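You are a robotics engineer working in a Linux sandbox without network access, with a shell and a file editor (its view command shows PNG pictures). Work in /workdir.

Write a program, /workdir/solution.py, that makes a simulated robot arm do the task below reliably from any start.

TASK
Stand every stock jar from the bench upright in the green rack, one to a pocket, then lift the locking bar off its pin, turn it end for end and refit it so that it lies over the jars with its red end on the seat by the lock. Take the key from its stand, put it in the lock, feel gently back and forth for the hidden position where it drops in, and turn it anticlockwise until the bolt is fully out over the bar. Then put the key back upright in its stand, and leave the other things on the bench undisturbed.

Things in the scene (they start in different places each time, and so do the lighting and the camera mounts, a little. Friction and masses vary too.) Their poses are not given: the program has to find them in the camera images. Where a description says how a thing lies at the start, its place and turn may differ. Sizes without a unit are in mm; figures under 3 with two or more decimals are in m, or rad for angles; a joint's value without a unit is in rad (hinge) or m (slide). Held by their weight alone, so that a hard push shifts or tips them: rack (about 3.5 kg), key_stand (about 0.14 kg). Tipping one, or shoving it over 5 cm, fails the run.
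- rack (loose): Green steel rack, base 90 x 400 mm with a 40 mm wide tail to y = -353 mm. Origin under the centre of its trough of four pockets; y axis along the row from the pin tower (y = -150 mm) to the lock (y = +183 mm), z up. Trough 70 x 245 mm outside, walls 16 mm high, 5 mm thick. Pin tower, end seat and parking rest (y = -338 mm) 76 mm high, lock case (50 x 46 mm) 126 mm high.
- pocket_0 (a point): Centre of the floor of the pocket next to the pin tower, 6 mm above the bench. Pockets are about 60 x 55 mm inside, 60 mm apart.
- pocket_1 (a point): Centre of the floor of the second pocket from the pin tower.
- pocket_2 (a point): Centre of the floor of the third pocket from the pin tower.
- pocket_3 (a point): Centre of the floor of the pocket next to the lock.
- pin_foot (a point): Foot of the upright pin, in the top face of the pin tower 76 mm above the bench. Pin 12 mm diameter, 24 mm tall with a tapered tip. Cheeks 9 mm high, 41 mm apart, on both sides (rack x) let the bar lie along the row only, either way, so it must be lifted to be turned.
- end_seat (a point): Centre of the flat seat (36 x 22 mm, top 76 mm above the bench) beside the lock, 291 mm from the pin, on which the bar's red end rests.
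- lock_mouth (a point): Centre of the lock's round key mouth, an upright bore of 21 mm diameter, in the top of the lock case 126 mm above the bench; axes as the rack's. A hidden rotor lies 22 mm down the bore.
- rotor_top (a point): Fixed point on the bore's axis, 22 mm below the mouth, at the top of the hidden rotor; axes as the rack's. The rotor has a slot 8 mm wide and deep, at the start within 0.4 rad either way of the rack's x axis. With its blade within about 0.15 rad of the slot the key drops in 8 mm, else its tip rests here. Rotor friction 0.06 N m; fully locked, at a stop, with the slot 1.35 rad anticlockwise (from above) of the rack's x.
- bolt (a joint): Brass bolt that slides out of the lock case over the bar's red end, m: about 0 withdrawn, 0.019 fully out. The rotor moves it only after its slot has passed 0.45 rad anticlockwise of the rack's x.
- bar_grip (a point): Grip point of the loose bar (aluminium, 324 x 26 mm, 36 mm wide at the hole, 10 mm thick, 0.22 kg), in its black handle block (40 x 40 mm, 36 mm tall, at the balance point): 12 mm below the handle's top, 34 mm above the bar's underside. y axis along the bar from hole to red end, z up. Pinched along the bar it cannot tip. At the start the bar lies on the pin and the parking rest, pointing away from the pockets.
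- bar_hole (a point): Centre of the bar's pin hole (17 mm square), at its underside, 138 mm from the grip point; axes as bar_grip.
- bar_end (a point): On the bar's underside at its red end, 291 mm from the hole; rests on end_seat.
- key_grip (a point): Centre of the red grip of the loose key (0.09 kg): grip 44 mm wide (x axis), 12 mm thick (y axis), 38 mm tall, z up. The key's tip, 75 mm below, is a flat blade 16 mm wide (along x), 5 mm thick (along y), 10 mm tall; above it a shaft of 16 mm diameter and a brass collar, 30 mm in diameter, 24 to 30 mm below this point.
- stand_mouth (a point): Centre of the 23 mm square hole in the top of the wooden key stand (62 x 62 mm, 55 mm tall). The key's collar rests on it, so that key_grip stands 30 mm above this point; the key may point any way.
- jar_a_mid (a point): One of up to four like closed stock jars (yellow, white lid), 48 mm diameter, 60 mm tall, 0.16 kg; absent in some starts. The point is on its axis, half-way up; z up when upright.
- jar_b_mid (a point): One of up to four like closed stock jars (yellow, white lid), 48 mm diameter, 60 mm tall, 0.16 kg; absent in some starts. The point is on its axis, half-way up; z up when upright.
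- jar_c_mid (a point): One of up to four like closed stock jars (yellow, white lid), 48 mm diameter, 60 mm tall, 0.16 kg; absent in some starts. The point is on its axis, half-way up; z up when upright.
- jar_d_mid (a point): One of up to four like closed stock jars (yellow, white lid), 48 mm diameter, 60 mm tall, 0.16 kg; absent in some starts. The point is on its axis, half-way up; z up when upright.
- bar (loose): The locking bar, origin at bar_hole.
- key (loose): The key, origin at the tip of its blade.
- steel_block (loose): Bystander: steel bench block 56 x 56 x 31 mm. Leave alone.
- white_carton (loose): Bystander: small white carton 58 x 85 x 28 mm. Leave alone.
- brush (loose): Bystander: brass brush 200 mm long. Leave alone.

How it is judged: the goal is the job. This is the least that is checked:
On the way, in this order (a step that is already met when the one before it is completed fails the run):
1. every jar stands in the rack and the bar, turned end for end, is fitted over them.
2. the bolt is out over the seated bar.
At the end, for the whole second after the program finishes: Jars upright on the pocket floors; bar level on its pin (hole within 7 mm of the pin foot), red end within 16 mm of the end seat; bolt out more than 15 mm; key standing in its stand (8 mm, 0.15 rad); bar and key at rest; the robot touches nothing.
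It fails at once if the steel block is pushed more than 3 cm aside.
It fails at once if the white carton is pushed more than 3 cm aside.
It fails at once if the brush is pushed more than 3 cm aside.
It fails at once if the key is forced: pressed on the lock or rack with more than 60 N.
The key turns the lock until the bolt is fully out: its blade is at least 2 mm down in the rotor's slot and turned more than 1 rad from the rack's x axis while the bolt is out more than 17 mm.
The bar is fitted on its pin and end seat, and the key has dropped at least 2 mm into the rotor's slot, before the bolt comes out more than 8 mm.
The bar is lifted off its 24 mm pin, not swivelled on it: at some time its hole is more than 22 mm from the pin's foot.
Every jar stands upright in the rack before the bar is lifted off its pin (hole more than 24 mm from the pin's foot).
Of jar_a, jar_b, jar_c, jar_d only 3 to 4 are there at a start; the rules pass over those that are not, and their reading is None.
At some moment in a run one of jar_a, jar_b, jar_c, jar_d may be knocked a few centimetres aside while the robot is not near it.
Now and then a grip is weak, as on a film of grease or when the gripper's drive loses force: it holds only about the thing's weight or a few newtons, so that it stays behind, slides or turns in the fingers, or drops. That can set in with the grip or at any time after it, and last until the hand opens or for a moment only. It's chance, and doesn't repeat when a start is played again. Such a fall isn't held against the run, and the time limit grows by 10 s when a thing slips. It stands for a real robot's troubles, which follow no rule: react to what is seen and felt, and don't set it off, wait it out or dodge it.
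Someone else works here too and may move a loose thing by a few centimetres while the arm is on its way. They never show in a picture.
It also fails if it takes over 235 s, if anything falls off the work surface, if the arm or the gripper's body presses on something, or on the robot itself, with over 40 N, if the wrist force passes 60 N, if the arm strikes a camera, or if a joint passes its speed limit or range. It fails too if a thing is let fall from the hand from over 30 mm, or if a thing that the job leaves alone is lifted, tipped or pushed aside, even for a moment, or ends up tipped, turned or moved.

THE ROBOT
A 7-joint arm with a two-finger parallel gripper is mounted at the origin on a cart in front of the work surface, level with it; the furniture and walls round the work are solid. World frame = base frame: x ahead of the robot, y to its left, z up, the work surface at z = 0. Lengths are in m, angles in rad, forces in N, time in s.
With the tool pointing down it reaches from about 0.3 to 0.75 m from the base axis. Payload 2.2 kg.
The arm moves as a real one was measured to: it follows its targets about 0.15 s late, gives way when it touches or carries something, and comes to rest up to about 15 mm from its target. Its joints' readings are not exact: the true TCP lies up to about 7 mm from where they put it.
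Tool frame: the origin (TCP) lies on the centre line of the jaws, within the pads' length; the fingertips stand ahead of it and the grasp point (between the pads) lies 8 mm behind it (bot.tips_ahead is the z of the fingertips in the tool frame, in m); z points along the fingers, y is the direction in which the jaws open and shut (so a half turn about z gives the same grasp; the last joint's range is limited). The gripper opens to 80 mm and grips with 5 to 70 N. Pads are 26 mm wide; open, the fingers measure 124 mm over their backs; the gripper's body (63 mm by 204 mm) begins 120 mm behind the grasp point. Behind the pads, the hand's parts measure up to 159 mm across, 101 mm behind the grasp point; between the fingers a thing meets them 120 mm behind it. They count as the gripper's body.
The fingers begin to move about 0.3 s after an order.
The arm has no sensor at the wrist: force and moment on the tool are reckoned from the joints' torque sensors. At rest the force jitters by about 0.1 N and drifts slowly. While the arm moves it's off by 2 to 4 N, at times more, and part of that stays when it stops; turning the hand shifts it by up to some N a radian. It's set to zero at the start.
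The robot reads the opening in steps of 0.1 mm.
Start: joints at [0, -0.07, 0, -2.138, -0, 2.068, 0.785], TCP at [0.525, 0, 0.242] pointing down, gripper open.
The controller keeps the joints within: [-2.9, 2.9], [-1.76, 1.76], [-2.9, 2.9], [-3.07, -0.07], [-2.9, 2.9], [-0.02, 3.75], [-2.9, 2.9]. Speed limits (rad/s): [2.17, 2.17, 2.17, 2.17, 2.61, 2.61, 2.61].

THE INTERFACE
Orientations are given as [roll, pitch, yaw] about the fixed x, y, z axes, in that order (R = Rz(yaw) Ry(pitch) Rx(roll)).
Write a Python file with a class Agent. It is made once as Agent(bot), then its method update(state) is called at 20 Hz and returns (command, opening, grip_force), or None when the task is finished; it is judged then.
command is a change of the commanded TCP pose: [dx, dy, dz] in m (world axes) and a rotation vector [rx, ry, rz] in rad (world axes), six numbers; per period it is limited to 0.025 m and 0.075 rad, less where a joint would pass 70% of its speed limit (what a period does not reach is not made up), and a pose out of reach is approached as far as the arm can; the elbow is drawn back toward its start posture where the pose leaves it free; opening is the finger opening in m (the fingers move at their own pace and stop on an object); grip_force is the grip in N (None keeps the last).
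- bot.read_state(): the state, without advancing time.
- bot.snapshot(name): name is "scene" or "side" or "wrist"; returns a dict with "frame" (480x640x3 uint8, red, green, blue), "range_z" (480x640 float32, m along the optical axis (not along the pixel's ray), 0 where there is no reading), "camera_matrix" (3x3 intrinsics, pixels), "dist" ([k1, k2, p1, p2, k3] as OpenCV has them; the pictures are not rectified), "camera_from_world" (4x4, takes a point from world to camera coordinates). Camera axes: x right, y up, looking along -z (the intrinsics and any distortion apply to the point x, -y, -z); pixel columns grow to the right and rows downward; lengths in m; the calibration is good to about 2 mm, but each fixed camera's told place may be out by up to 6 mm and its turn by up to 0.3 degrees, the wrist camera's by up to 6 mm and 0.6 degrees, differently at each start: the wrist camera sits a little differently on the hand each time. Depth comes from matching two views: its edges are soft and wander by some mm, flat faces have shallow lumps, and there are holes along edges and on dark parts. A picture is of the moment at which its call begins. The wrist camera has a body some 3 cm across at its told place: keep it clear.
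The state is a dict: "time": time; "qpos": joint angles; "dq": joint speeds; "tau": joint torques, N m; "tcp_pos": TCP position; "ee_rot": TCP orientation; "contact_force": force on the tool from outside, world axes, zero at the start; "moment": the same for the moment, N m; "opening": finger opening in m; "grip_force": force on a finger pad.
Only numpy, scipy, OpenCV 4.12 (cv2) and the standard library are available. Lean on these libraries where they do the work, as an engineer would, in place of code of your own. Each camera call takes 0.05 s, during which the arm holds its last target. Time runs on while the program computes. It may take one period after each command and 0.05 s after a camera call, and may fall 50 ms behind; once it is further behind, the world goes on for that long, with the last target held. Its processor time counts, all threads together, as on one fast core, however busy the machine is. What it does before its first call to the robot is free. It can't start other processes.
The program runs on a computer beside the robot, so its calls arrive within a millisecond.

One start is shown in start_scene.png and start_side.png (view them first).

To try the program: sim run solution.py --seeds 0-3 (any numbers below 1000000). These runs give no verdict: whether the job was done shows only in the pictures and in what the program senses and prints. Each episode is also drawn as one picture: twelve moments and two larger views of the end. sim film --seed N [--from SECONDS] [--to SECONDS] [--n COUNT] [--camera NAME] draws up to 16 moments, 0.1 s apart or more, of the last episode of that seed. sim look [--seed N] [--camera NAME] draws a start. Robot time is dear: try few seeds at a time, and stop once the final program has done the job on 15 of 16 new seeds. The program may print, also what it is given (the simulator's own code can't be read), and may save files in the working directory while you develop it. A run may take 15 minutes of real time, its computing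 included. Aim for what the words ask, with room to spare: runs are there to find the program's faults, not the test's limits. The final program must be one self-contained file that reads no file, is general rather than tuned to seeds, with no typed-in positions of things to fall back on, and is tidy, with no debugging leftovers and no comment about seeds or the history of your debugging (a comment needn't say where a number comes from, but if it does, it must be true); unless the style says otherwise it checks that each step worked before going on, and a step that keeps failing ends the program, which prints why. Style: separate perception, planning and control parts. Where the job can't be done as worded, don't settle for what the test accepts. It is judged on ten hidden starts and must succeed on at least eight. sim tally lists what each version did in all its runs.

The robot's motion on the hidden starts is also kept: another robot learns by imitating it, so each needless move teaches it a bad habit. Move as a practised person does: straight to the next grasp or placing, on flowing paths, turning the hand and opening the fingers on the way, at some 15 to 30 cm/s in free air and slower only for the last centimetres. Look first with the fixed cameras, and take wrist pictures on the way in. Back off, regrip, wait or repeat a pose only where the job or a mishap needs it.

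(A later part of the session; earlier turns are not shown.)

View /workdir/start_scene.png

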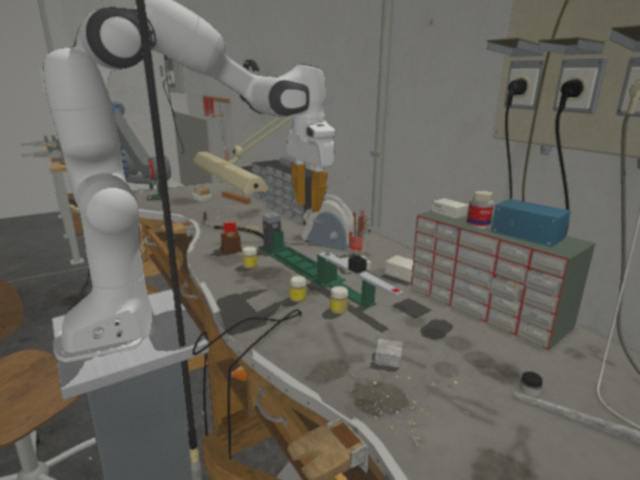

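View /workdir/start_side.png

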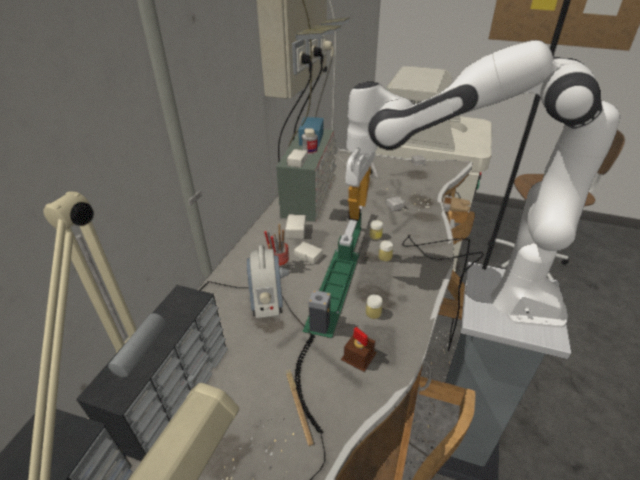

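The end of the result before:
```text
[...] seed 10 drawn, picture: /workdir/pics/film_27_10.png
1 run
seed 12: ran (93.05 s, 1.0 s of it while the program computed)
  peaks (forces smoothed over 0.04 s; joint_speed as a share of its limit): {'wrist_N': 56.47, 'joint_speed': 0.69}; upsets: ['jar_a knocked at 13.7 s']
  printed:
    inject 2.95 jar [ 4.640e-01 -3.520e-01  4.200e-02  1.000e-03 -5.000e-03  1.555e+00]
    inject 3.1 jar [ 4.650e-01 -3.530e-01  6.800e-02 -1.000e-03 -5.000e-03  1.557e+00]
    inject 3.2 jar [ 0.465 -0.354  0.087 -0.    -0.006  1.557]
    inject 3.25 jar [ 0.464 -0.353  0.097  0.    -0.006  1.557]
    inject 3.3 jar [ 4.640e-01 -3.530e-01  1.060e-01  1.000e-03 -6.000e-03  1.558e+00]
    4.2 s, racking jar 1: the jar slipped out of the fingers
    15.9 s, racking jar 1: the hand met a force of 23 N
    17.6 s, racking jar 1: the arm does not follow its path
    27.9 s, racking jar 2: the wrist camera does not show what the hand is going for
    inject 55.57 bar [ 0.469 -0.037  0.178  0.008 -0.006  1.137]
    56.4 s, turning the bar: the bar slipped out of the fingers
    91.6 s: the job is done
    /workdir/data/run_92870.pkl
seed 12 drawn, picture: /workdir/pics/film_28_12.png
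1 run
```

```bash
cd /workdir && sed -i "s/s.todo.pop(0); /s.todo.pop(0); s.t0=1e9; /" dev/inject.py; python3 dev/pl.py 71423 5 15; cp pics/a.png pics/a1.png; python3 dev/shots.py 71423 5 12 | grep -v BAD | cut -c1-150 | tail -12; sim film --seed 10 --from 6.5 --to 14 --n 12 --camera side
```

View /workdir/pics/a1.png

View /workdir/pics/film_27_10.png

```text
5.02 wait | 5.27 look_for/look | 5.42 travel/wait | 7.72 travel/look | 7.78 travel/wait | 8.12 travel/look | 8.18 take/wait | 8.28 wait | 8.53 look_for/look | 8.68 travel/wait | 9.21 travel/look | 9.26 wait | 9.61 look_for/look | 9.82 travel/wait | 10.45 travel/look | 10.50 travel/wait | 10.85 travel/look | 10.90 wait | 11.25 look_for/look | 11.47 travel/look | 11.76 travel/wait | 12.11 travel/look | 12.16 wait | 12.66 look_for/look | 12.88 travel/wait | 13.24 travel/look | 13.29 travel/wait | 13.49 wait | 13.74 look_for/look | 13.94 travel/look | 14.22 travel/wait | 14.57 travel/look | 14.62  |     KEY good [637.62 220.58  11.52] d [-0.16 -0.28 -0.48  4.24  1.93 -8.19] sup 1.00 stray 0.00 hol 0.00 [0.27 0.21]
t 11.47 wrist
    KEY good [637.94 220.47  11.81] d [  -0.32   -0.55   -1.81 -166.56   30.02 -129.87] sup 1.00 stray 0.00 hol 0.00 [0.26 0.2 ]
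    KEY good [637.92 220.48  11.82] d [-0.02  0.01  0.01  0.39 -0.1  -0.63] sup 1.00 stray 0.00 hol 0.00 [0.26 0.21]
    KEY good [637.94 220.51  11.76] d [ -0.32  -0.51  -1.85 -40.26 174.16  73.35] sup 0.97 stray 0.00 hol 0.00 [0.26 0.2 ]
    KEY good [637.92 220.48  11.82] d [-0.02 -0.03  0.05  1.32 -2.08 -1.06] sup 1.00 stray 0.00 hol 0.00 [0.26 0.21]
    KEY good [637.94 220.52  11.81] d [  -0.75   -0.22   -2.38  232.42 -154.72  -40.76] sup 1.00 stray 0.00 hol 0.00 [0.26 0.21]
    KEY good [638.   220.48  11.77] d [  -0.26   -0.54   -1.85 -243.23  -17.18  227.38] sup 0.97 stray 0.00 hol 0.00 [0.26 0.2 ]
    KEY good [637.92 220.48  11.82] d [-0.09  0.    0.05  1.5   1.98 -1.09] sup 1.00 stray 0.00 hol 0.00 [0.26 0.21]
t 11.76 wrist
    STAND good [513.23 375.27  55.17] d [ 0.36  0.01  0.27  0.06 -0.05  2.31] sup 0.91 stray 0.08 hol 0.04 [0.26 0.22]
    KEY good [637.96 220.48  11.83] d [ 0.04 -0.    0.01 -1.18 -1.11  2.7 ] sup 1.00 stray 0.00 hol 0.00 [0.26 0.21]
picture: /workdir/pics/part_1_10.png
```

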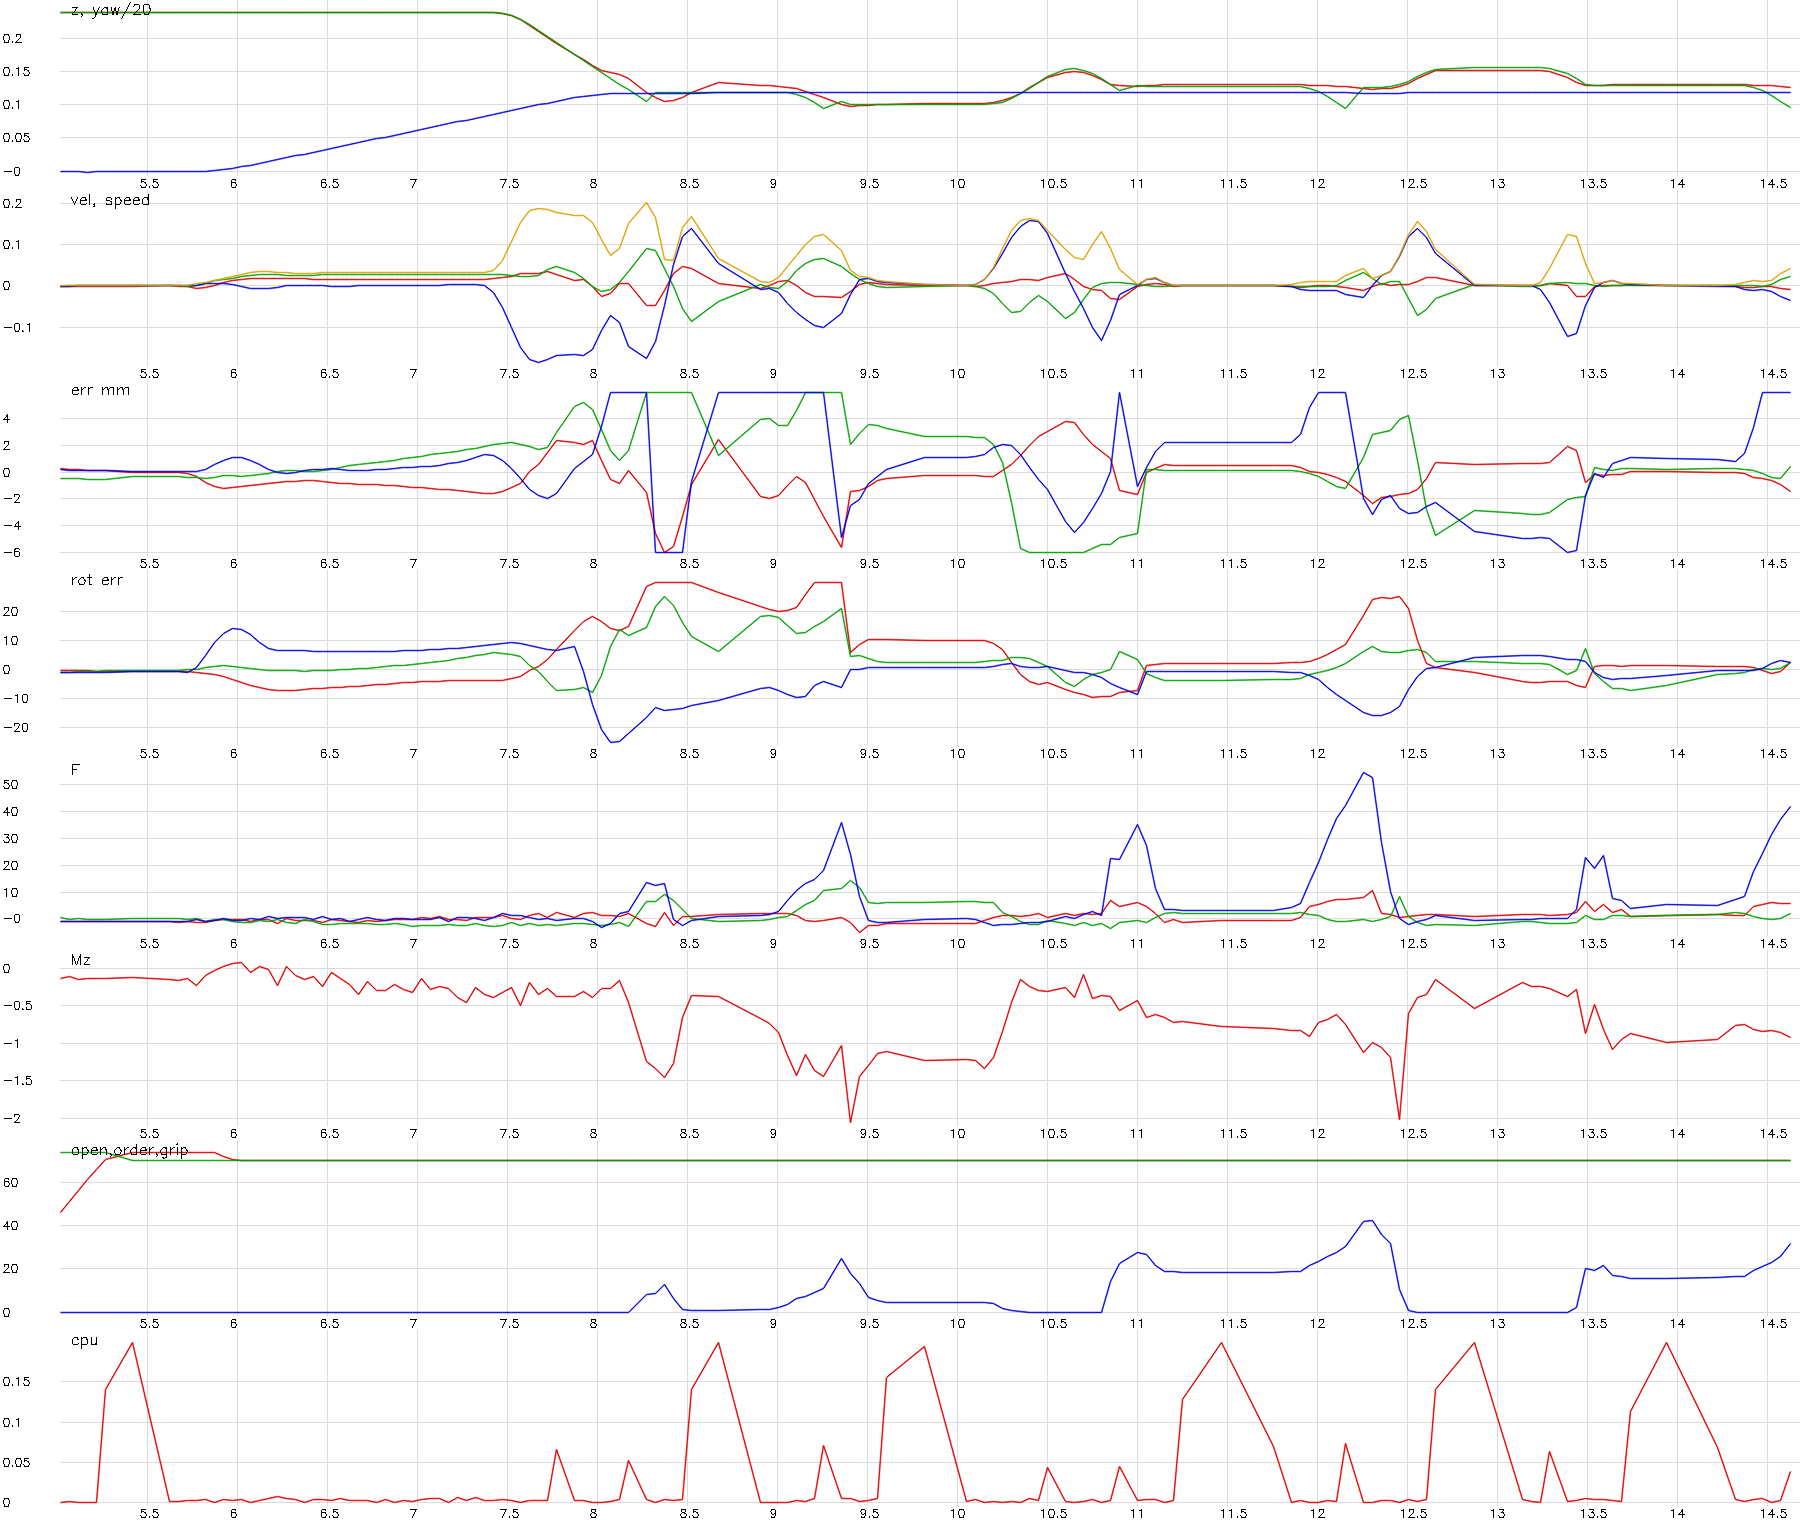

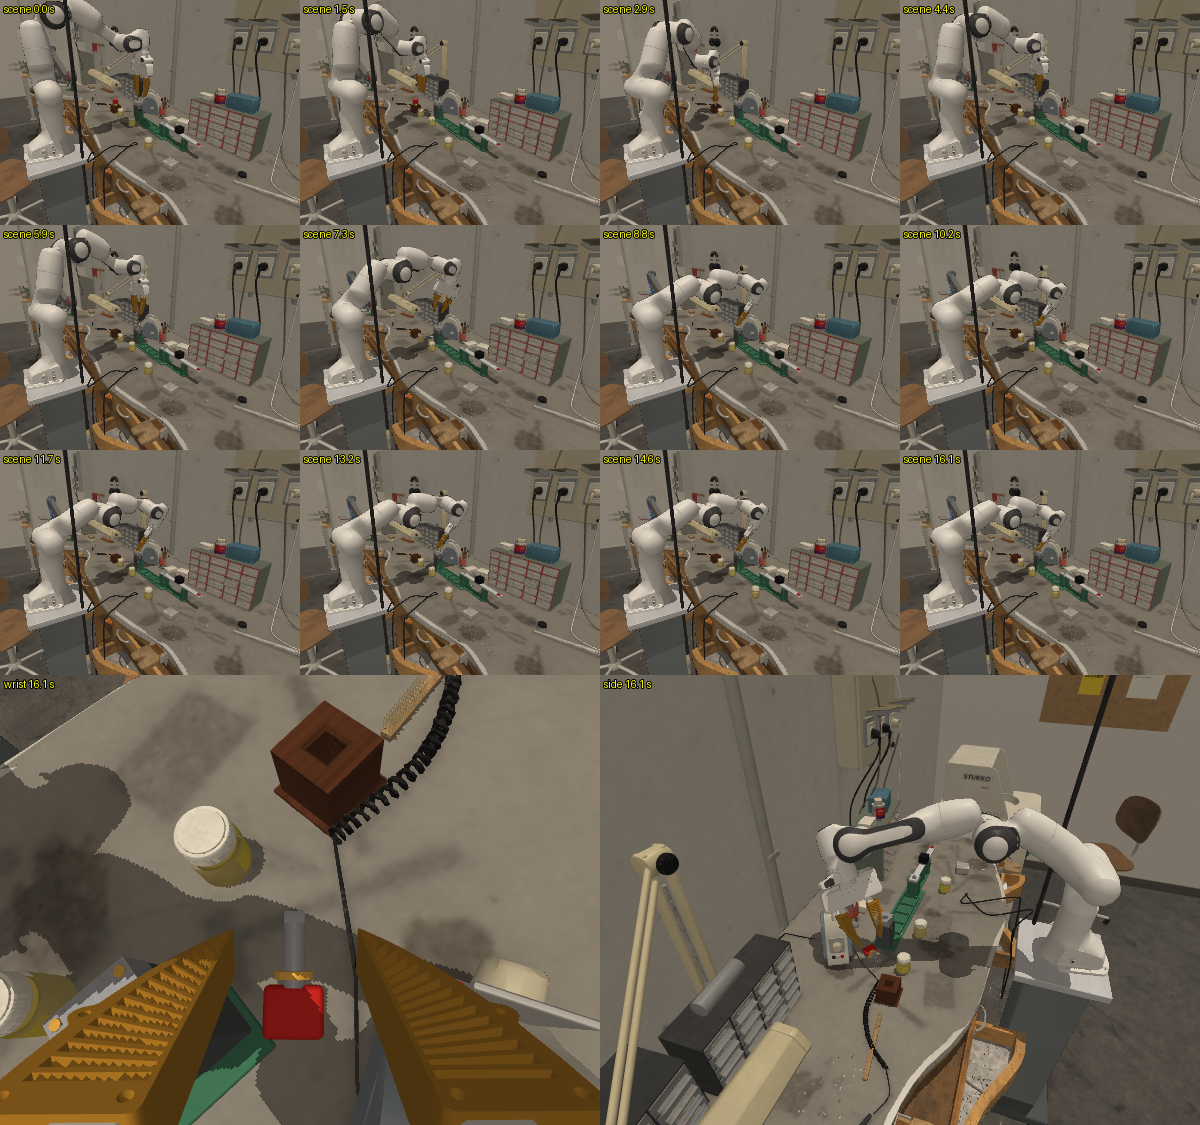

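```bash
cd /workdir && python3 dev/pl.py 92870 8 36;  python3 dev/shots.py 92870 10 30 | grep -v BAD | cut -c1-150 | grep -v "d \[ *-\?0\.[0-9]* *-\?0\.[0-9]* *-\?0\." | head -50; sim film --seed 12 --from 10 --to 33 --n 16 --camera side
```

View /workdir/pics/a.png

View /workdir/pics/b.png

```text
8.03 travel/wait | 10.28 travel/look | 10.33 travel/wait | 10.73 travel/look | 10.78 wait_for_path/wait | 10.88 wait | 11.78 wait_until_open/wait | 12.23 look | 12.28 travel/wait | 14.58 travel/look | 14.63 travel/wait | 14.98 travel/look | 15.03 take/wait | 15.88 wait | 16.63 look_for/look | 16.83 travel/wait | 17.63 wait | 17.88 look_for/look | 18.03 look_for/wait_for_path/wait | 19.93 look_for/look | 19.98 travel/wait | 20.63 travel/look | 20.68 travel/wait | 21.03 travel/look | 21.08 take/wait | 21.78 travel/wait | 22.83 travel/look | 22.88 travel/wait | 23.38 travel/look | 23.43 lower/wait_for_path/wait | 23.78 lower/wait | 25.13 wait_until_open/wait | 25.68 look | 25.73 travel/wait | 26.63 travel/look | 26.68 travel/wait | 27.03 travel/look | 27.08 travel/wait_for_path/wait | 27.78 travel/look | 27.83 wait | 28.13 look_for/look | 28.28 travel/wait | 29.32 travel/look | 29.37 travel/wait | 29.72 travel/look | 29.77 take/wait | 30.52 travel/wait | 31.07 travel/look | 31.12 travel/wait | 31.62 travel/look | 31.67 lower/wait_for_path/wait | 32.02 lower/wait | 32.62 wait_until_open/wait | 33.17 look | 33.22 travel/wait | 34.12 travel/look | 34.17 travel/wait | 34.52 travel/look | 34.57 take/wait | 35.32 travel/wait | t 10.33 wrist
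t 10.78 wrist
t 12.28 wrist
    JAR good [ 331.28 -226.55   30.78] d [-1.2  -0.08  0.19 -0.64  3.1  -3.5 ] sup 0.99 stray 0.00 hol 0.01 [0.2  0.19]
t 14.63 wrist
    JAR good [574.54 182.12  29.89] d [  0.6   -1.64  -0.11  -0.06  -0.37 -45.47] sup 0.98 stray 0.00 hol 0.00 [0.23 0.24]
t 15.03 wrist
t 16.83 wrist
    JAR good [661.78 216.53  29.72] d [ -0.65  -8.57  -0.28   1.04  -0.54 -13.46] sup 0.97 stray 0.02 hol 0.04 [0.28 0.25]
t 18.03 wrist
    JAR None
t 19.98 wrist
    JAR good [ 402.74 -216.66   30.09] d [ 1.15  6.82  0.09 -0.11  0.07 -2.65] sup 0.99 stray 0.00 hol 0.00 [0.31 0.37]
t 20.68 wrist
t 21.08 wrist
t 22.88 wrist
t 23.43 wrist
t 25.73 wrist
t 26.68 wrist
t 27.08 wrist
t 27.83 wrist
t 28.28 wrist
    JAR good [622.43 208.14  24.76] d [   1.58    0.61   -5.09 -110.09  153.07  -29.47] sup 1.00 stray 0.00 hol 0.00 [0.19 0.19]
t 29.37 wrist
    JAR good [554.43 -82.1   30.3 ] d [-2.9   1.45  0.3  -0.29  0.36 34.31] sup 1.00 stray 0.00 hol 0.00 [0.25 0.24]
t 29.77 wrist
picture: /workdir/pics/part_2_12.png
```

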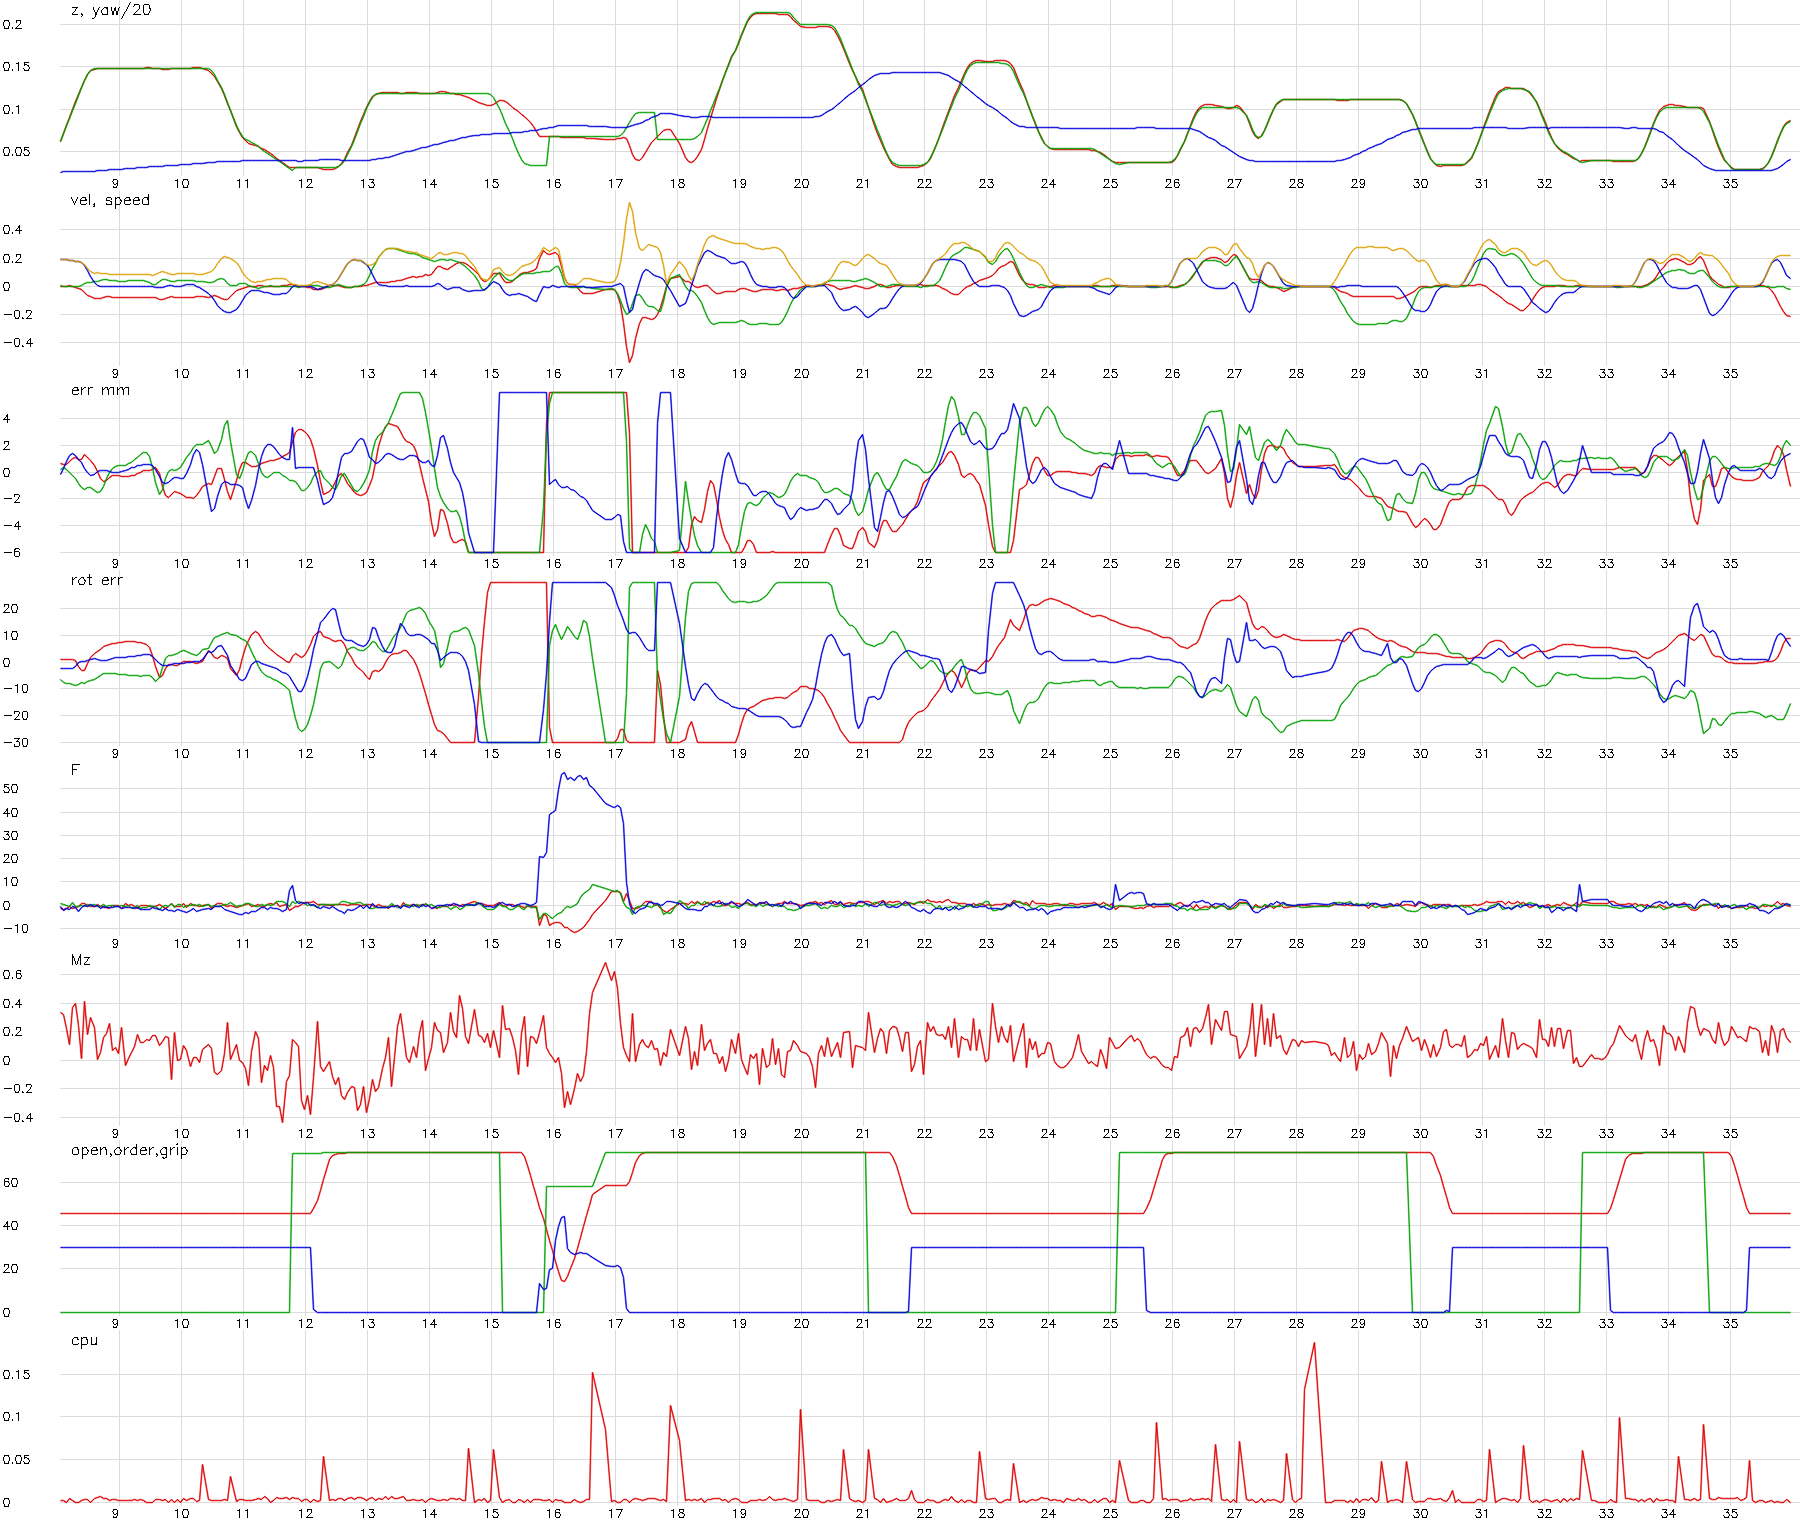

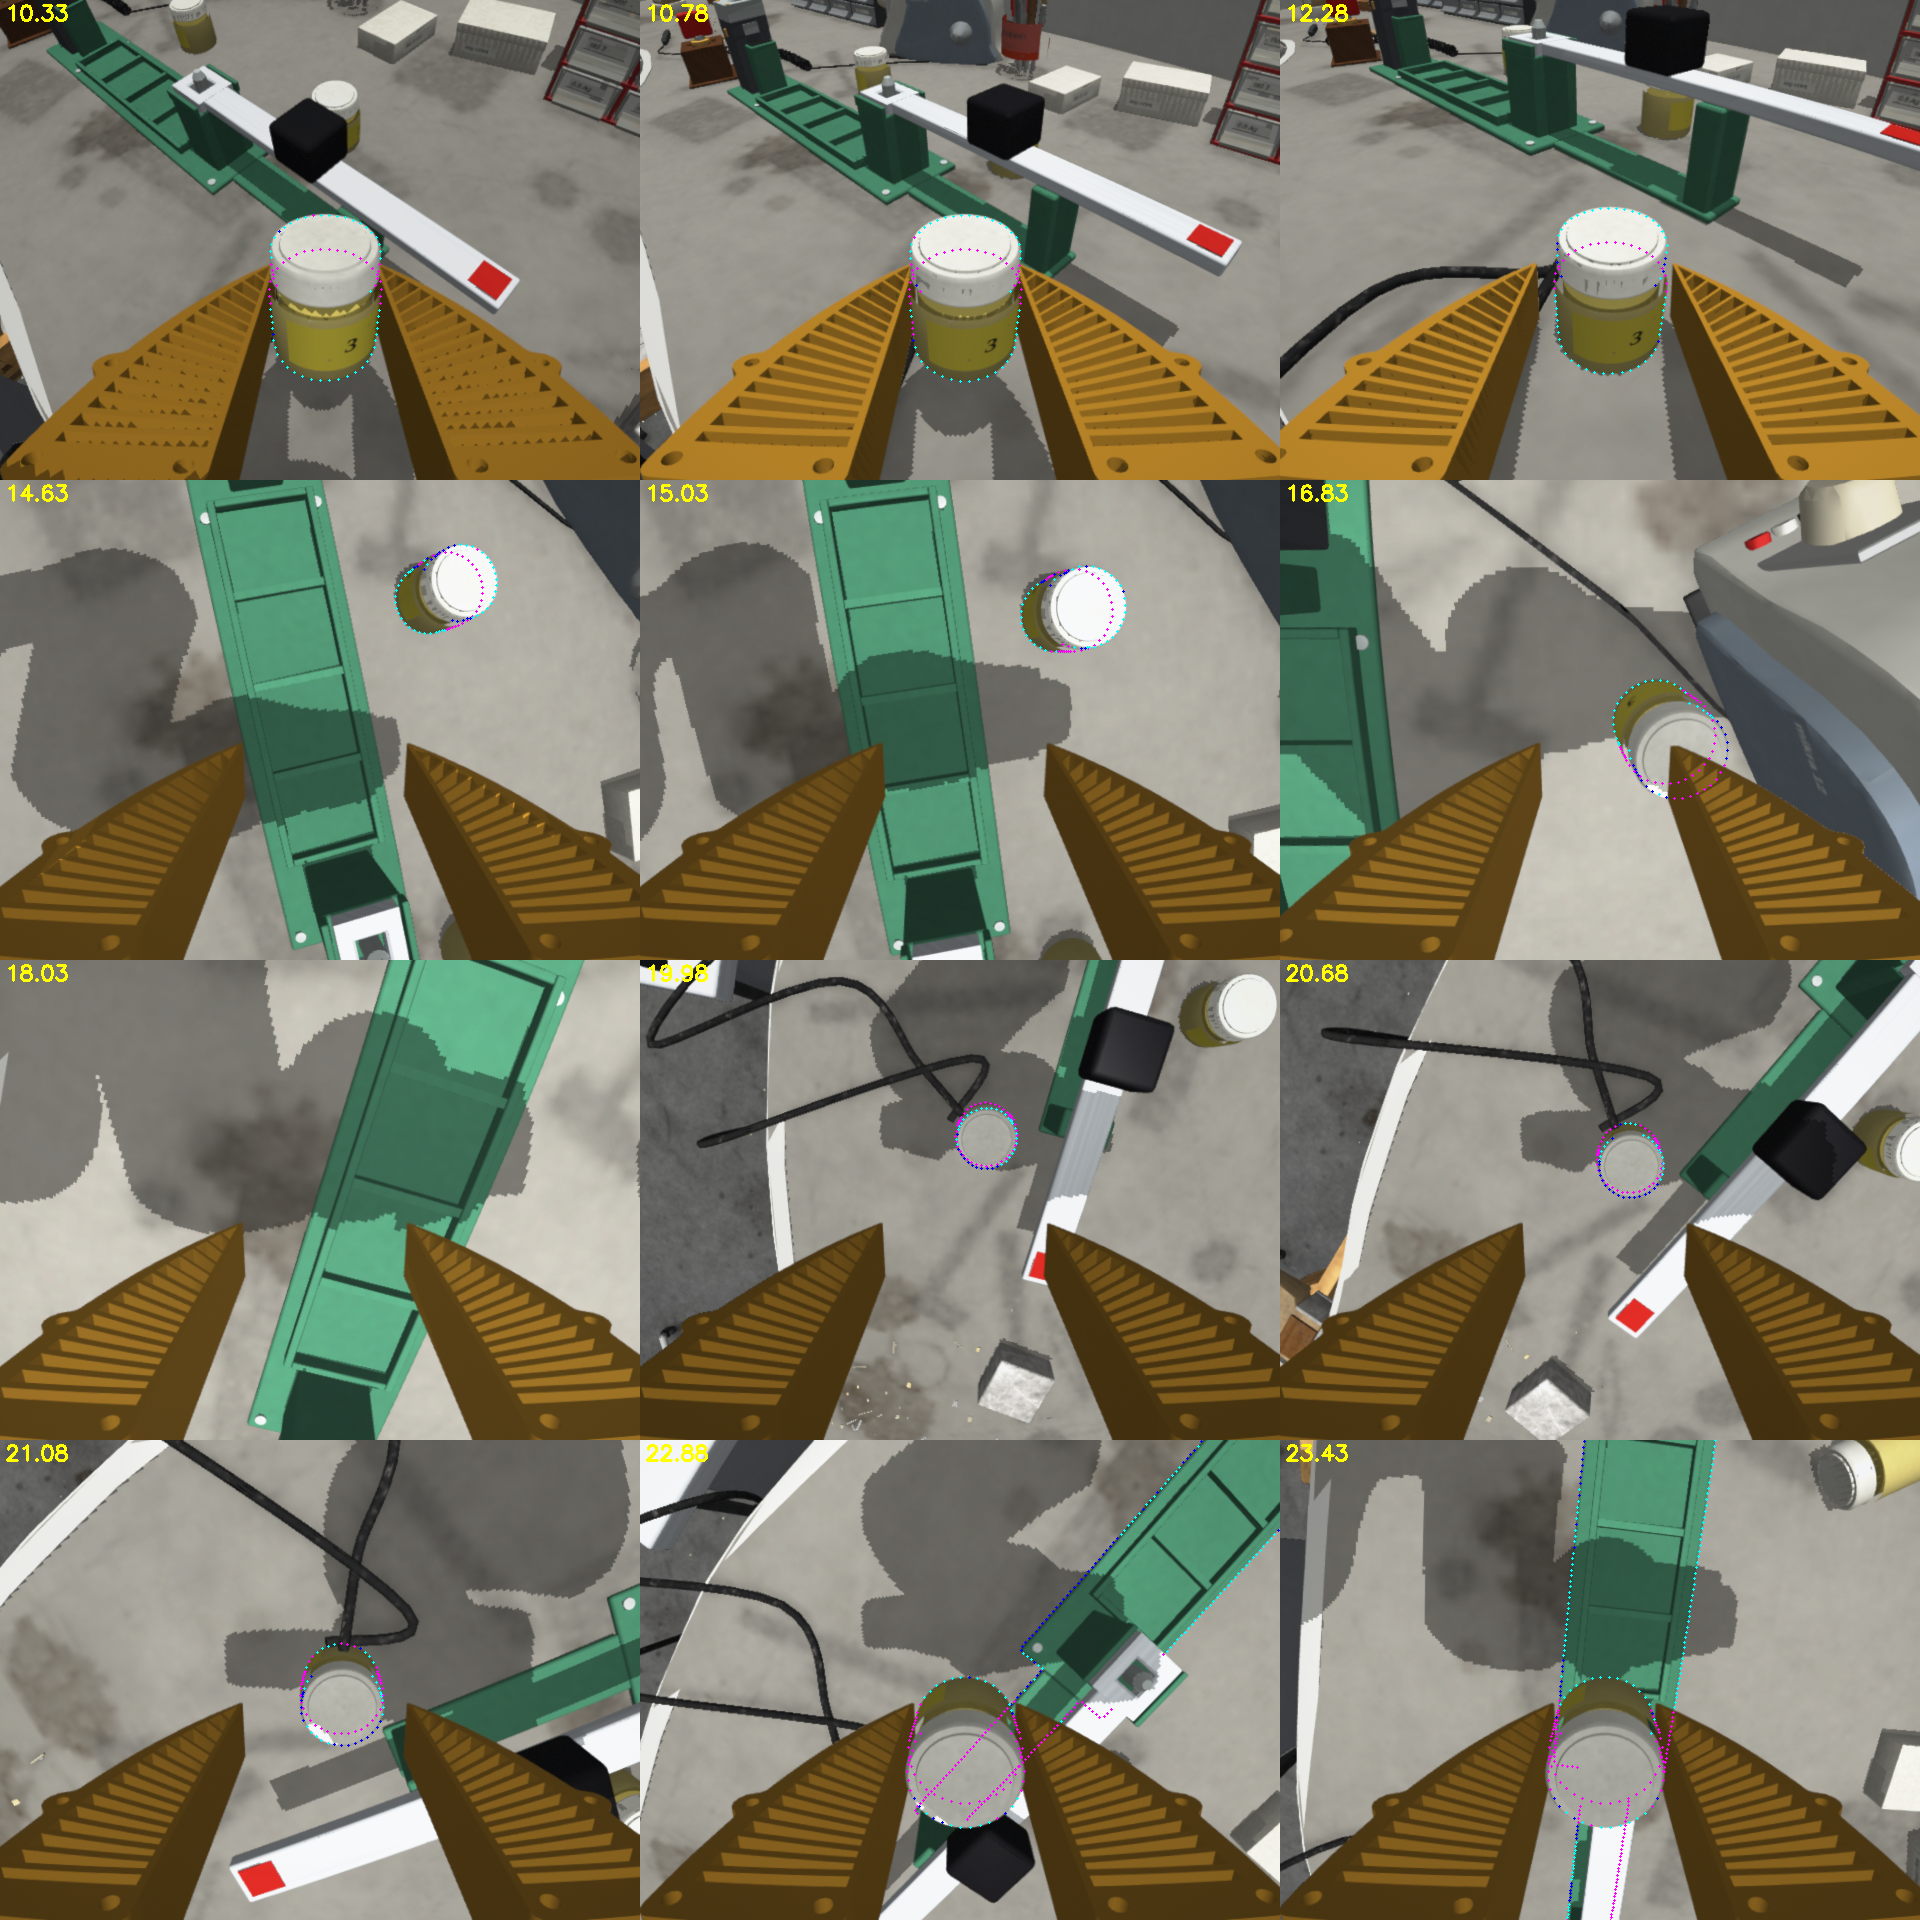

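```bash
cd /workdir && cat > /tmp/j.py <<'E'
import sys,pickle; sys.path.append('dev')
from pt import *
log,n,fits=pickle.load(open('data/run_%s.pkl'%sys.argv[1],'rb')); a,b=map(float,sys.argv[2:4])
for l in [l for l in log if a<l['time']<b][::4]: print('%.2f'%l['time'],np.array(l['qpos']),np.array(l['dq']),l['ref'],(l['here']-l['ref'])*1000//1)
E
python3 /tmp/j.py 92870 5 18.5
```

```text
5.05 [-0.28  0.08  0.03 -2.18 -0.02  2.26 -1.01] [ 0.  0. -0. -0. -0.  0. -0.] [ 0.53 -0.13  0.16 -0.    0.    1.55] [ 0. -1. -1.  0. -2. -2.]
5.53 [-0.28  0.08  0.03 -2.18 -0.02  2.26 -1.01] [-0. -0. -0.  0.  0.  0. -0.] [ 0.53 -0.13  0.16 -0.    0.    1.55] [ 0. -1. -1.  0. -2. -3.]
5.73 [-0.28  0.09  0.03 -2.18 -0.03  2.26 -0.99] [ 0.    0.05 -0.03  0.09 -0.08 -0.08  0.28] [ 0.53 -0.13  0.16 -0.    0.    1.54] [ 0.  0. -1.  0. -4. -7.]
5.93 [-0.28  0.12  0.01 -2.12 -0.06  2.22 -0.88] [ 0.    0.28 -0.22  0.41 -0.22 -0.35  0.8 ] [ 0.53 -0.15  0.16 -0.02  0.04  1.43] [  1.  -1.   0.   1.  -4. -13.]
6.13 [-0.28  0.18 -0.04 -2.03 -0.11  2.14 -0.7 ] [ 0.    0.34 -0.2   0.48 -0.25 -0.39  0.94] [ 0.53 -0.19  0.16 -0.06  0.1   1.23] [ 1. -1. -2.  6. -5. -7.]
6.33 [-0.28  0.25 -0.07 -1.93 -0.15  2.06 -0.52] [ 0.    0.36 -0.19  0.52 -0.23 -0.38  0.92] [ 0.52 -0.23  0.16 -0.1   0.16  1.03] [ 1.  0. -2.  6. -6. -5.]
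6.58 [-0.28  0.36 -0.12 -1.82 -0.2   2.   -0.29] [-0.    0.51 -0.24  0.37 -0.12  0.02  1.05] [ 0.52 -0.27  0.15 -0.14  0.24  0.77] [  2.   2.  -2.   8. -13.   3.]
6.83 [-0.28  0.5  -0.18 -1.73 -0.22  2.02 -0.09] [-0.    0.49 -0.09  0.16 -0.07  0.23  0.47] [ 0.52 -0.31  0.1  -0.16  0.29  0.54] [-1. -1. -3.  5. -7.  2.]
7.03 [-0.28  0.57 -0.18 -1.72 -0.23  2.07 -0.04] [ 0.01  0.29  0.   -0.   -0.07  0.25  0.06] [ 0.52 -0.32  0.07 -0.17  0.31  0.51] [-1. -1. -2.  3. -3.  0.]
7.23 [-0.28  0.62 -0.18 -1.72 -0.24  2.11 -0.03] [ 0.    0.17  0.01 -0.   -0.    0.15  0.04] [ 0.52 -0.32  0.03 -0.18  0.31  0.52] [-1. -1. -1.  3. -3. -2.]
7.43 [-0.28  0.63 -0.18 -1.72 -0.24  2.12 -0.03] [ 0.  0. -0.  0.  0. -0. -0.] [ 0.52 -0.32  0.03 -0.18  0.31  0.52] [-1. -1. -1.  2. -2. -1.]
7.63 [-0.28  0.63 -0.18 -1.72 -0.24  2.12 -0.03] [-0. -0.  0.  0. -0. -0. -0.] [ 0.52 -0.32  0.03 -0.18  0.31  0.52] [-1. -1. -1.  2. -2. -1.]
7.83 [-0.28  0.62 -0.18 -1.72 -0.24  2.12 -0.03] [ 0.   -0.13  0.01  0.   -0.01 -0.11 -0.  ] [ 0.52 -0.32  0.03 -0.18  0.31  0.52] [ 0. -1. -1.  1. -5. -2.]
8.03 [-0.28  0.57 -0.18 -1.72 -0.24  2.07 -0.04] [ 0.   -0.33  0.01  0.   -0.01 -0.3  -0.06] [ 0.52 -0.32  0.06 -0.18  0.31  0.52] [ 0.  0. -1.  0. -7. -3.]
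8.23 [-0.28  0.52 -0.17 -1.71 -0.24  2.   -0.05] [ 0.   -0.25  0.    0.1   0.   -0.32 -0.09] [ 0.52 -0.32  0.1  -0.18  0.31  0.52] [ 1. -1.  1.  1. -9. -3.]
8.43 [-0.29  0.45 -0.17 -1.72 -0.23  1.97 -0.09] [-0.15 -0.47  0.04 -0.27  0.24  0.01 -0.33] [ 0.52 -0.32  0.13 -0.16  0.29  0.52] [ 1. -2.  0. -4. -9.  0.]
8.63 [-0.34  0.35 -0.15 -1.83 -0.15  2.02 -0.18] [-0.33 -0.49  0.1  -0.68  0.47  0.46 -0.54] [ 0.51 -0.31  0.15 -0.09  0.21  0.54] [ 0. -2.  0.  4. -6.  0.]
8.83 [-0.4   0.26 -0.14 -1.95 -0.05  2.11 -0.3 ] [-0.29 -0.41  0.07 -0.6   0.58  0.41 -0.66] [ 0.49 -0.3   0.15 -0.01  0.12  0.56] [-1. -1.  0.  6. -5.  1.]
9.03 [-0.46  0.18 -0.13 -2.07  0.08  2.18 -0.44] [-0.29 -0.35  0.03 -0.52  0.68  0.29 -0.8 ] [ 0.47 -0.3   0.15  0.08  0.02  0.58] [-1.  0.  0.  7. -5.  1.]
9.23 [-0.52  0.12 -0.13 -2.16  0.22  2.22 -0.61] [-0.27 -0.28 -0.   -0.44  0.74  0.15 -0.88] [ 0.46 -0.29  0.15  0.16 -0.07  0.61] [-1.  0.  0.  7. -6.  2.]
9.43 [-0.57  0.07 -0.13 -2.24  0.37  2.24 -0.79] [-0.29 -0.21 -0.   -0.36  0.75 -0.   -0.92] [ 0.44 -0.28  0.15  0.24 -0.16  0.63] [ 0.  1.  0.  6. -5.  2.]
9.63 [-0.62  0.03 -0.14 -2.31  0.52  2.24 -0.98] [-0.23 -0.14 -0.11 -0.29  0.64 -0.16 -0.86] [ 0.43 -0.27  0.15  0.32 -0.26  0.65] [-1. -2. -1. -6. -6. -1.]
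9.83 [-0.67  0.01 -0.16 -2.36  0.65  2.18 -1.15] [-0.22 -0.07 -0.14 -0.22  0.62 -0.28 -0.88] [ 0.41 -0.27  0.15  0.41 -0.35  0.67] [-2.  0. -1. -2.  2. -1.]
10.03 [-0.72  0.01 -0.19 -2.4   0.76  2.11 -1.32] [-0.25  0.   -0.15 -0.18  0.51 -0.41 -0.82] [ 0.4  -0.26  0.15  0.49 -0.44  0.69] [-2.  0. -1.  0.  4. -1.]
10.23 [-0.77  0.01 -0.22 -2.43  0.85  2.02 -1.48] [-0.28  0.11 -0.13 -0.11  0.39 -0.48 -0.74] [ 0.38 -0.25  0.15  0.57 -0.53  0.71] [-2.  2.  1. -1.  2.  0.]
10.48 [-0.85  0.07 -0.25 -2.44  0.93  1.9  -1.67] [-0.3   0.39 -0.07 -0.01  0.29 -0.42 -0.76] [ 0.36 -0.24  0.15  0.67 -0.65  0.74] [-1.  1. -3.  3.  7.  3.]
10.68 [-0.92  0.19 -0.25 -2.44  1.    1.81 -1.85] [-0.38  0.76 -0.    0.03  0.3  -0.42 -0.98] [ 0.35 -0.24  0.12  0.76 -0.75  0.76] [-1.  3. -1.  2. 10.  4.]
10.93 [-1.01  0.4  -0.22 -2.39  1.05  1.72 -2.04] [-0.27  0.63  0.17  0.25  0.1  -0.19 -0.41] [ 0.33 -0.23  0.07  0.84 -0.84  0.78] [ 0. -1. -1. -3.  9. -7.]
11.13 [-1.05  0.46 -0.19 -2.37  1.06  1.71 -2.08] [-0.16  0.13  0.14  0.06  0.    0.01 -0.11] [ 0.33 -0.23  0.06  0.85 -0.85  0.79] [ 0.  1. -3. 10.  3. -2.]
11.33 [-1.09  0.47 -0.15 -2.36  1.06  1.73 -2.1 ] [-0.19  0.09  0.19  0.02  0.    0.11 -0.05] [ 0.33 -0.23  0.05  0.85 -0.85  0.79] [ 0. -1.  1.  7. -5. -2.]
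11.53 [-1.12  0.5  -0.12 -2.35  1.06  1.75 -2.11] [-0.17  0.14  0.18  0.05  0.    0.12 -0.06] [ 0.33 -0.23  0.04  0.85 -0.85  0.79] [ 0. -1.  1.  2. -8. -3.]
11.73 [-1.16  0.53 -0.08 -2.34  1.06  1.77 -2.12] [-0.17  0.13  0.16  0.07  0.01 -0.08 -0.02] [ 0.33 -0.23  0.03  0.85 -0.85  0.79] [  1.  -1.   0.  -1. -11.  -6.]
11.93 [-1.19  0.54 -0.05 -2.34  1.06  1.77 -2.12] [-0.12  0.    0.1   0.01 -0.04  0.03 -0.  ] [ 0.33 -0.23  0.03  0.85 -0.85  0.79] [  3.  -2.   0.   1. -27. -11.]
12.13 [-1.21  0.53 -0.03 -2.34  1.04  1.78 -2.12] [-0.11 -0.01  0.11 -0.   -0.13  0.07 -0.  ] [ 0.33 -0.23  0.03  0.85 -0.85  0.79] [  1.  -1.   0.   9. -16.   4.]
12.38 [-1.24  0.53 -0.   -2.34  1.02  1.8  -2.12] [-0.1  -0.01  0.1  -0.   -0.02  0.04  0.  ] [ 0.33 -0.23  0.03  0.85 -0.85  0.79] [-2. -1. -3.  8.  0. 18.]
12.58 [-1.26  0.51  0.02 -2.35  1.01  1.8  -2.1 ] [-0.11 -0.3   0.12 -0.15 -0.09  0.    0.24] [ 0.33 -0.23  0.03  0.85 -0.85  0.79] [-1. -1.  1.  7. -2. 10.]
12.78 [-1.28  0.42  0.03 -2.39  0.99  1.79 -2.04] [-0.11 -0.56  0.06 -0.21 -0.09 -0.17  0.29] [ 0.33 -0.23  0.06  0.85 -0.85  0.79] [-2. -2.  1. -1.  5.  7.]
12.98 [-1.3   0.31  0.05 -2.43  0.98  1.75 -1.99] [-0.04 -0.56  0.08 -0.25 -0.03 -0.06  0.22] [ 0.33 -0.23  0.1   0.85 -0.85  0.79] [-2. -1.  1. -6.  5.  6.]
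13.18 [-1.29  0.18  0.09 -2.53  0.99  1.8  -1.98] [ 0.13 -0.77  0.31 -0.77  0.24  0.54 -0.1 ] [ 0.33 -0.21  0.12  0.82 -0.82  0.82] [ 1.  2.  0. -4.  5.  9.]
13.38 [-1.23 -0.01  0.15 -2.7   1.06  1.92 -1.99] [ 0.49 -1.04  0.36 -0.87  0.41  0.65 -0.  ] [ 0.33 -0.16  0.12  0.74 -0.74  0.89] [3. 4. 1. 2. 8. 3.]
13.58 [-1.11 -0.22  0.24 -2.85  1.16  2.04 -1.97] [ 0.61 -1.    0.59 -0.61  0.51  0.56  0.38] [ 0.34 -0.11  0.12  0.65 -0.65  0.96] [ 2.  6.  0.  4. 15. 13.]
13.78 [-0.98 -0.4   0.38 -2.95  1.27  2.16 -1.88] [ 0.73 -0.81  0.78 -0.33  0.56  0.58  0.57] [ 0.35 -0.06  0.12  0.57 -0.57  1.04] [ 1.  6.  1. -2. 20. 10.]
13.98 [-0.84 -0.52  0.55 -2.98  1.35  2.28 -1.74] [ 0.61 -0.39  0.84  0.03  0.26  0.6   0.75] [ 0.37 -0.02  0.12  0.49 -0.49  1.11] [ -3.   3.   0. -16.  15.   8.]
14.18 [-0.76 -0.55  0.72 -2.93  1.36  2.39 -1.58] [ 0.17  0.1   0.91  0.45 -0.22  0.53  0.85] [ 0.4   0.03  0.12  0.4  -0.4   1.19] [ -3.  -2.   2. -27.  -2.   0.]
14.38 [-0.76 -0.48  0.89 -2.82  1.21  2.5  -1.37] [-0.04  0.57  0.73  0.62 -1.14  0.6   1.21] [ 0.42  0.06  0.12  0.32 -0.32  1.27] [ -6.  -3.  -1. -34.  11.   3.]
14.58 [-0.84 -0.34  1.07 -2.68  0.9   2.59 -1.1 ] [-0.89  0.73  1.12  0.74 -1.78  0.23  1.42] [ 0.46  0.1   0.12  0.23 -0.23  1.34] [ -6.  -6.  -3. -41.  12.   0.]
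14.83 [-1.09 -0.17  1.32 -2.54  0.51  2.61 -0.81] [-0.74  0.61  0.58  0.24 -1.37  0.01  0.84] [ 0.51  0.14  0.12  0.13 -0.13  1.44] [-25. -26. -12.   2. -15. -43.]
15.03 [-1.15 -0.03  1.36 -2.5   0.18  2.61 -0.58] [ 0.21  0.82 -0.24  0.3  -1.7   0.    1.24] [ 0.55  0.17  0.11  0.05 -0.05  1.51] [-58. -53.  -8.  52. -68. -94.]
15.28 [-1.    0.15  1.21 -2.43 -0.05  2.61 -0.43] [ 0.66  0.48 -0.69  0.16 -0.54 -0.    0.26] [ 0.57  0.18  0.07  0.   -0.    1.55] [ -66.  -47.   31.  142. -105. -113.]
15.48 [-0.83  0.23  1.04 -2.38 -0.18  2.61 -0.34] [ 1.06  0.41 -0.91  0.37 -0.75 -0.    0.56] [ 0.57  0.18  0.04 -0.   -0.    1.55] [-55. -36.  53. 139. -98. -90.]
15.68 [-0.6   0.33  0.86 -2.28 -0.33  2.58 -0.23] [ 1.15  0.58 -0.92  0.7  -0.72 -0.38  0.48] [ 0.57  0.18  0.03 -0.   -0.    1.55] [-35. -18.  45. 100. -88. -55.]
15.88 [-0.38  0.45  0.7  -2.08 -0.46  2.46 -0.16] [ 1.13  0.67 -0.73  1.26 -0.47 -0.88  0.18] [ 0.57  0.18  0.03 -0.   -0.    1.55] [  3.   2.  34.  34. -72.  -5.]
16.08 [-0.18  0.59  0.59 -1.8  -0.55  2.28 -0.14] [ 0.91  0.69 -0.46  1.29 -0.35 -0.66  0.05] [ 0.58  0.18  0.07  0.03 -0.07  1.55] [ 46.  24.  -1. -95.  11.  62.]
16.28 [-0.07  0.64  0.52 -1.69 -0.56  2.21 -0.14] [ 0.21 -0.01 -0.21  0.05 -0.   -0.01  0.  ] [ 0.58  0.18  0.07  0.03 -0.07  1.55] [  62.   33.   -2. -148.   11.   77.]
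16.48 [-0.05  0.63  0.49 -1.7  -0.54  2.21 -0.14] [-0.   -0.2  -0.11 -0.3   0.3   0.25 -0.  ] [ 0.58  0.18  0.07  0.03 -0.07  1.55] [  60.   31.   -2. -152.   15.   65.]
16.83 [-0.1   0.52  0.46 -1.9  -0.44  2.44 -0.18] [-0.13 -0.17 -0.02 -0.31  0.08  0.34 -0.05] [ 0.58  0.18  0.07  0.03 -0.07  1.55] [ 47.  23.  -4. -47. -44.  34.]
17.08 [-0.12  0.48  0.45 -1.96 -0.4   2.48 -0.2 ] [-0.17 -0.38 -0.   -0.46  0.38 -0.01 -0.34] [ 0.58  0.18  0.07  0.03 -0.07  1.55] [ 39.  16.  -4. -26. -47.  18.]
17.28 [-0.17  0.36  0.46 -2.17 -0.3   2.48 -0.33] [-0.24 -0.57  0.13 -1.3   0.46  0.19 -0.77] [ 0.55  0.18  0.09  0.03 -0.07  1.6 ] [-15. -11. -44. -42.  65.  11.]
17.48 [-0.2   0.22  0.49 -2.37 -0.2   2.53 -0.51] [-0.1  -0.96  0.04 -0.83  0.6   0.02 -1.11] [ 0.5   0.16  0.1   0.03 -0.06  1.72] [-19.  -4. -48. -37.  80.   5.]
17.68 [-0.21  0.02  0.48 -2.55 -0.07  2.55 -0.75] [ 0.   -0.95 -0.11 -0.89  0.59  0.18 -1.25] [ 0.44  0.13  0.06 -0.02  0.01  1.83] [-11.  -8.   3.  -4.  -7.  32.]
17.88 [-0.2  -0.07  0.47 -2.62 -0.08  2.56 -0.79] [ 0.15  0.34  0.01  0.27 -0.66 -0.01  0.98] [ 0.44  0.13  0.06 -0.02  0.01  1.83] [-26. -27.  11. -41. -31.  65.]
18.23 [-0.17  0.15  0.44 -2.49 -0.19  2.56 -0.61] [ 0.    0.03 -0.07  0.09  0.   -0.06 -0.02] [ 0.44  0.13  0.06 -0.02  0.01  1.83] [ -4.  -4. -28. -23.  29. -14.]
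18.43 [-0.17  0.07  0.42 -2.48 -0.14  2.48 -0.67] [ 0.   -0.74 -0.27 -0.05  0.51 -0.57 -0.72] [ 0.44  0.12  0.08 -0.02  0.01  1.83] [ -3.  -7. -17. -43.  38.  -9.]
```

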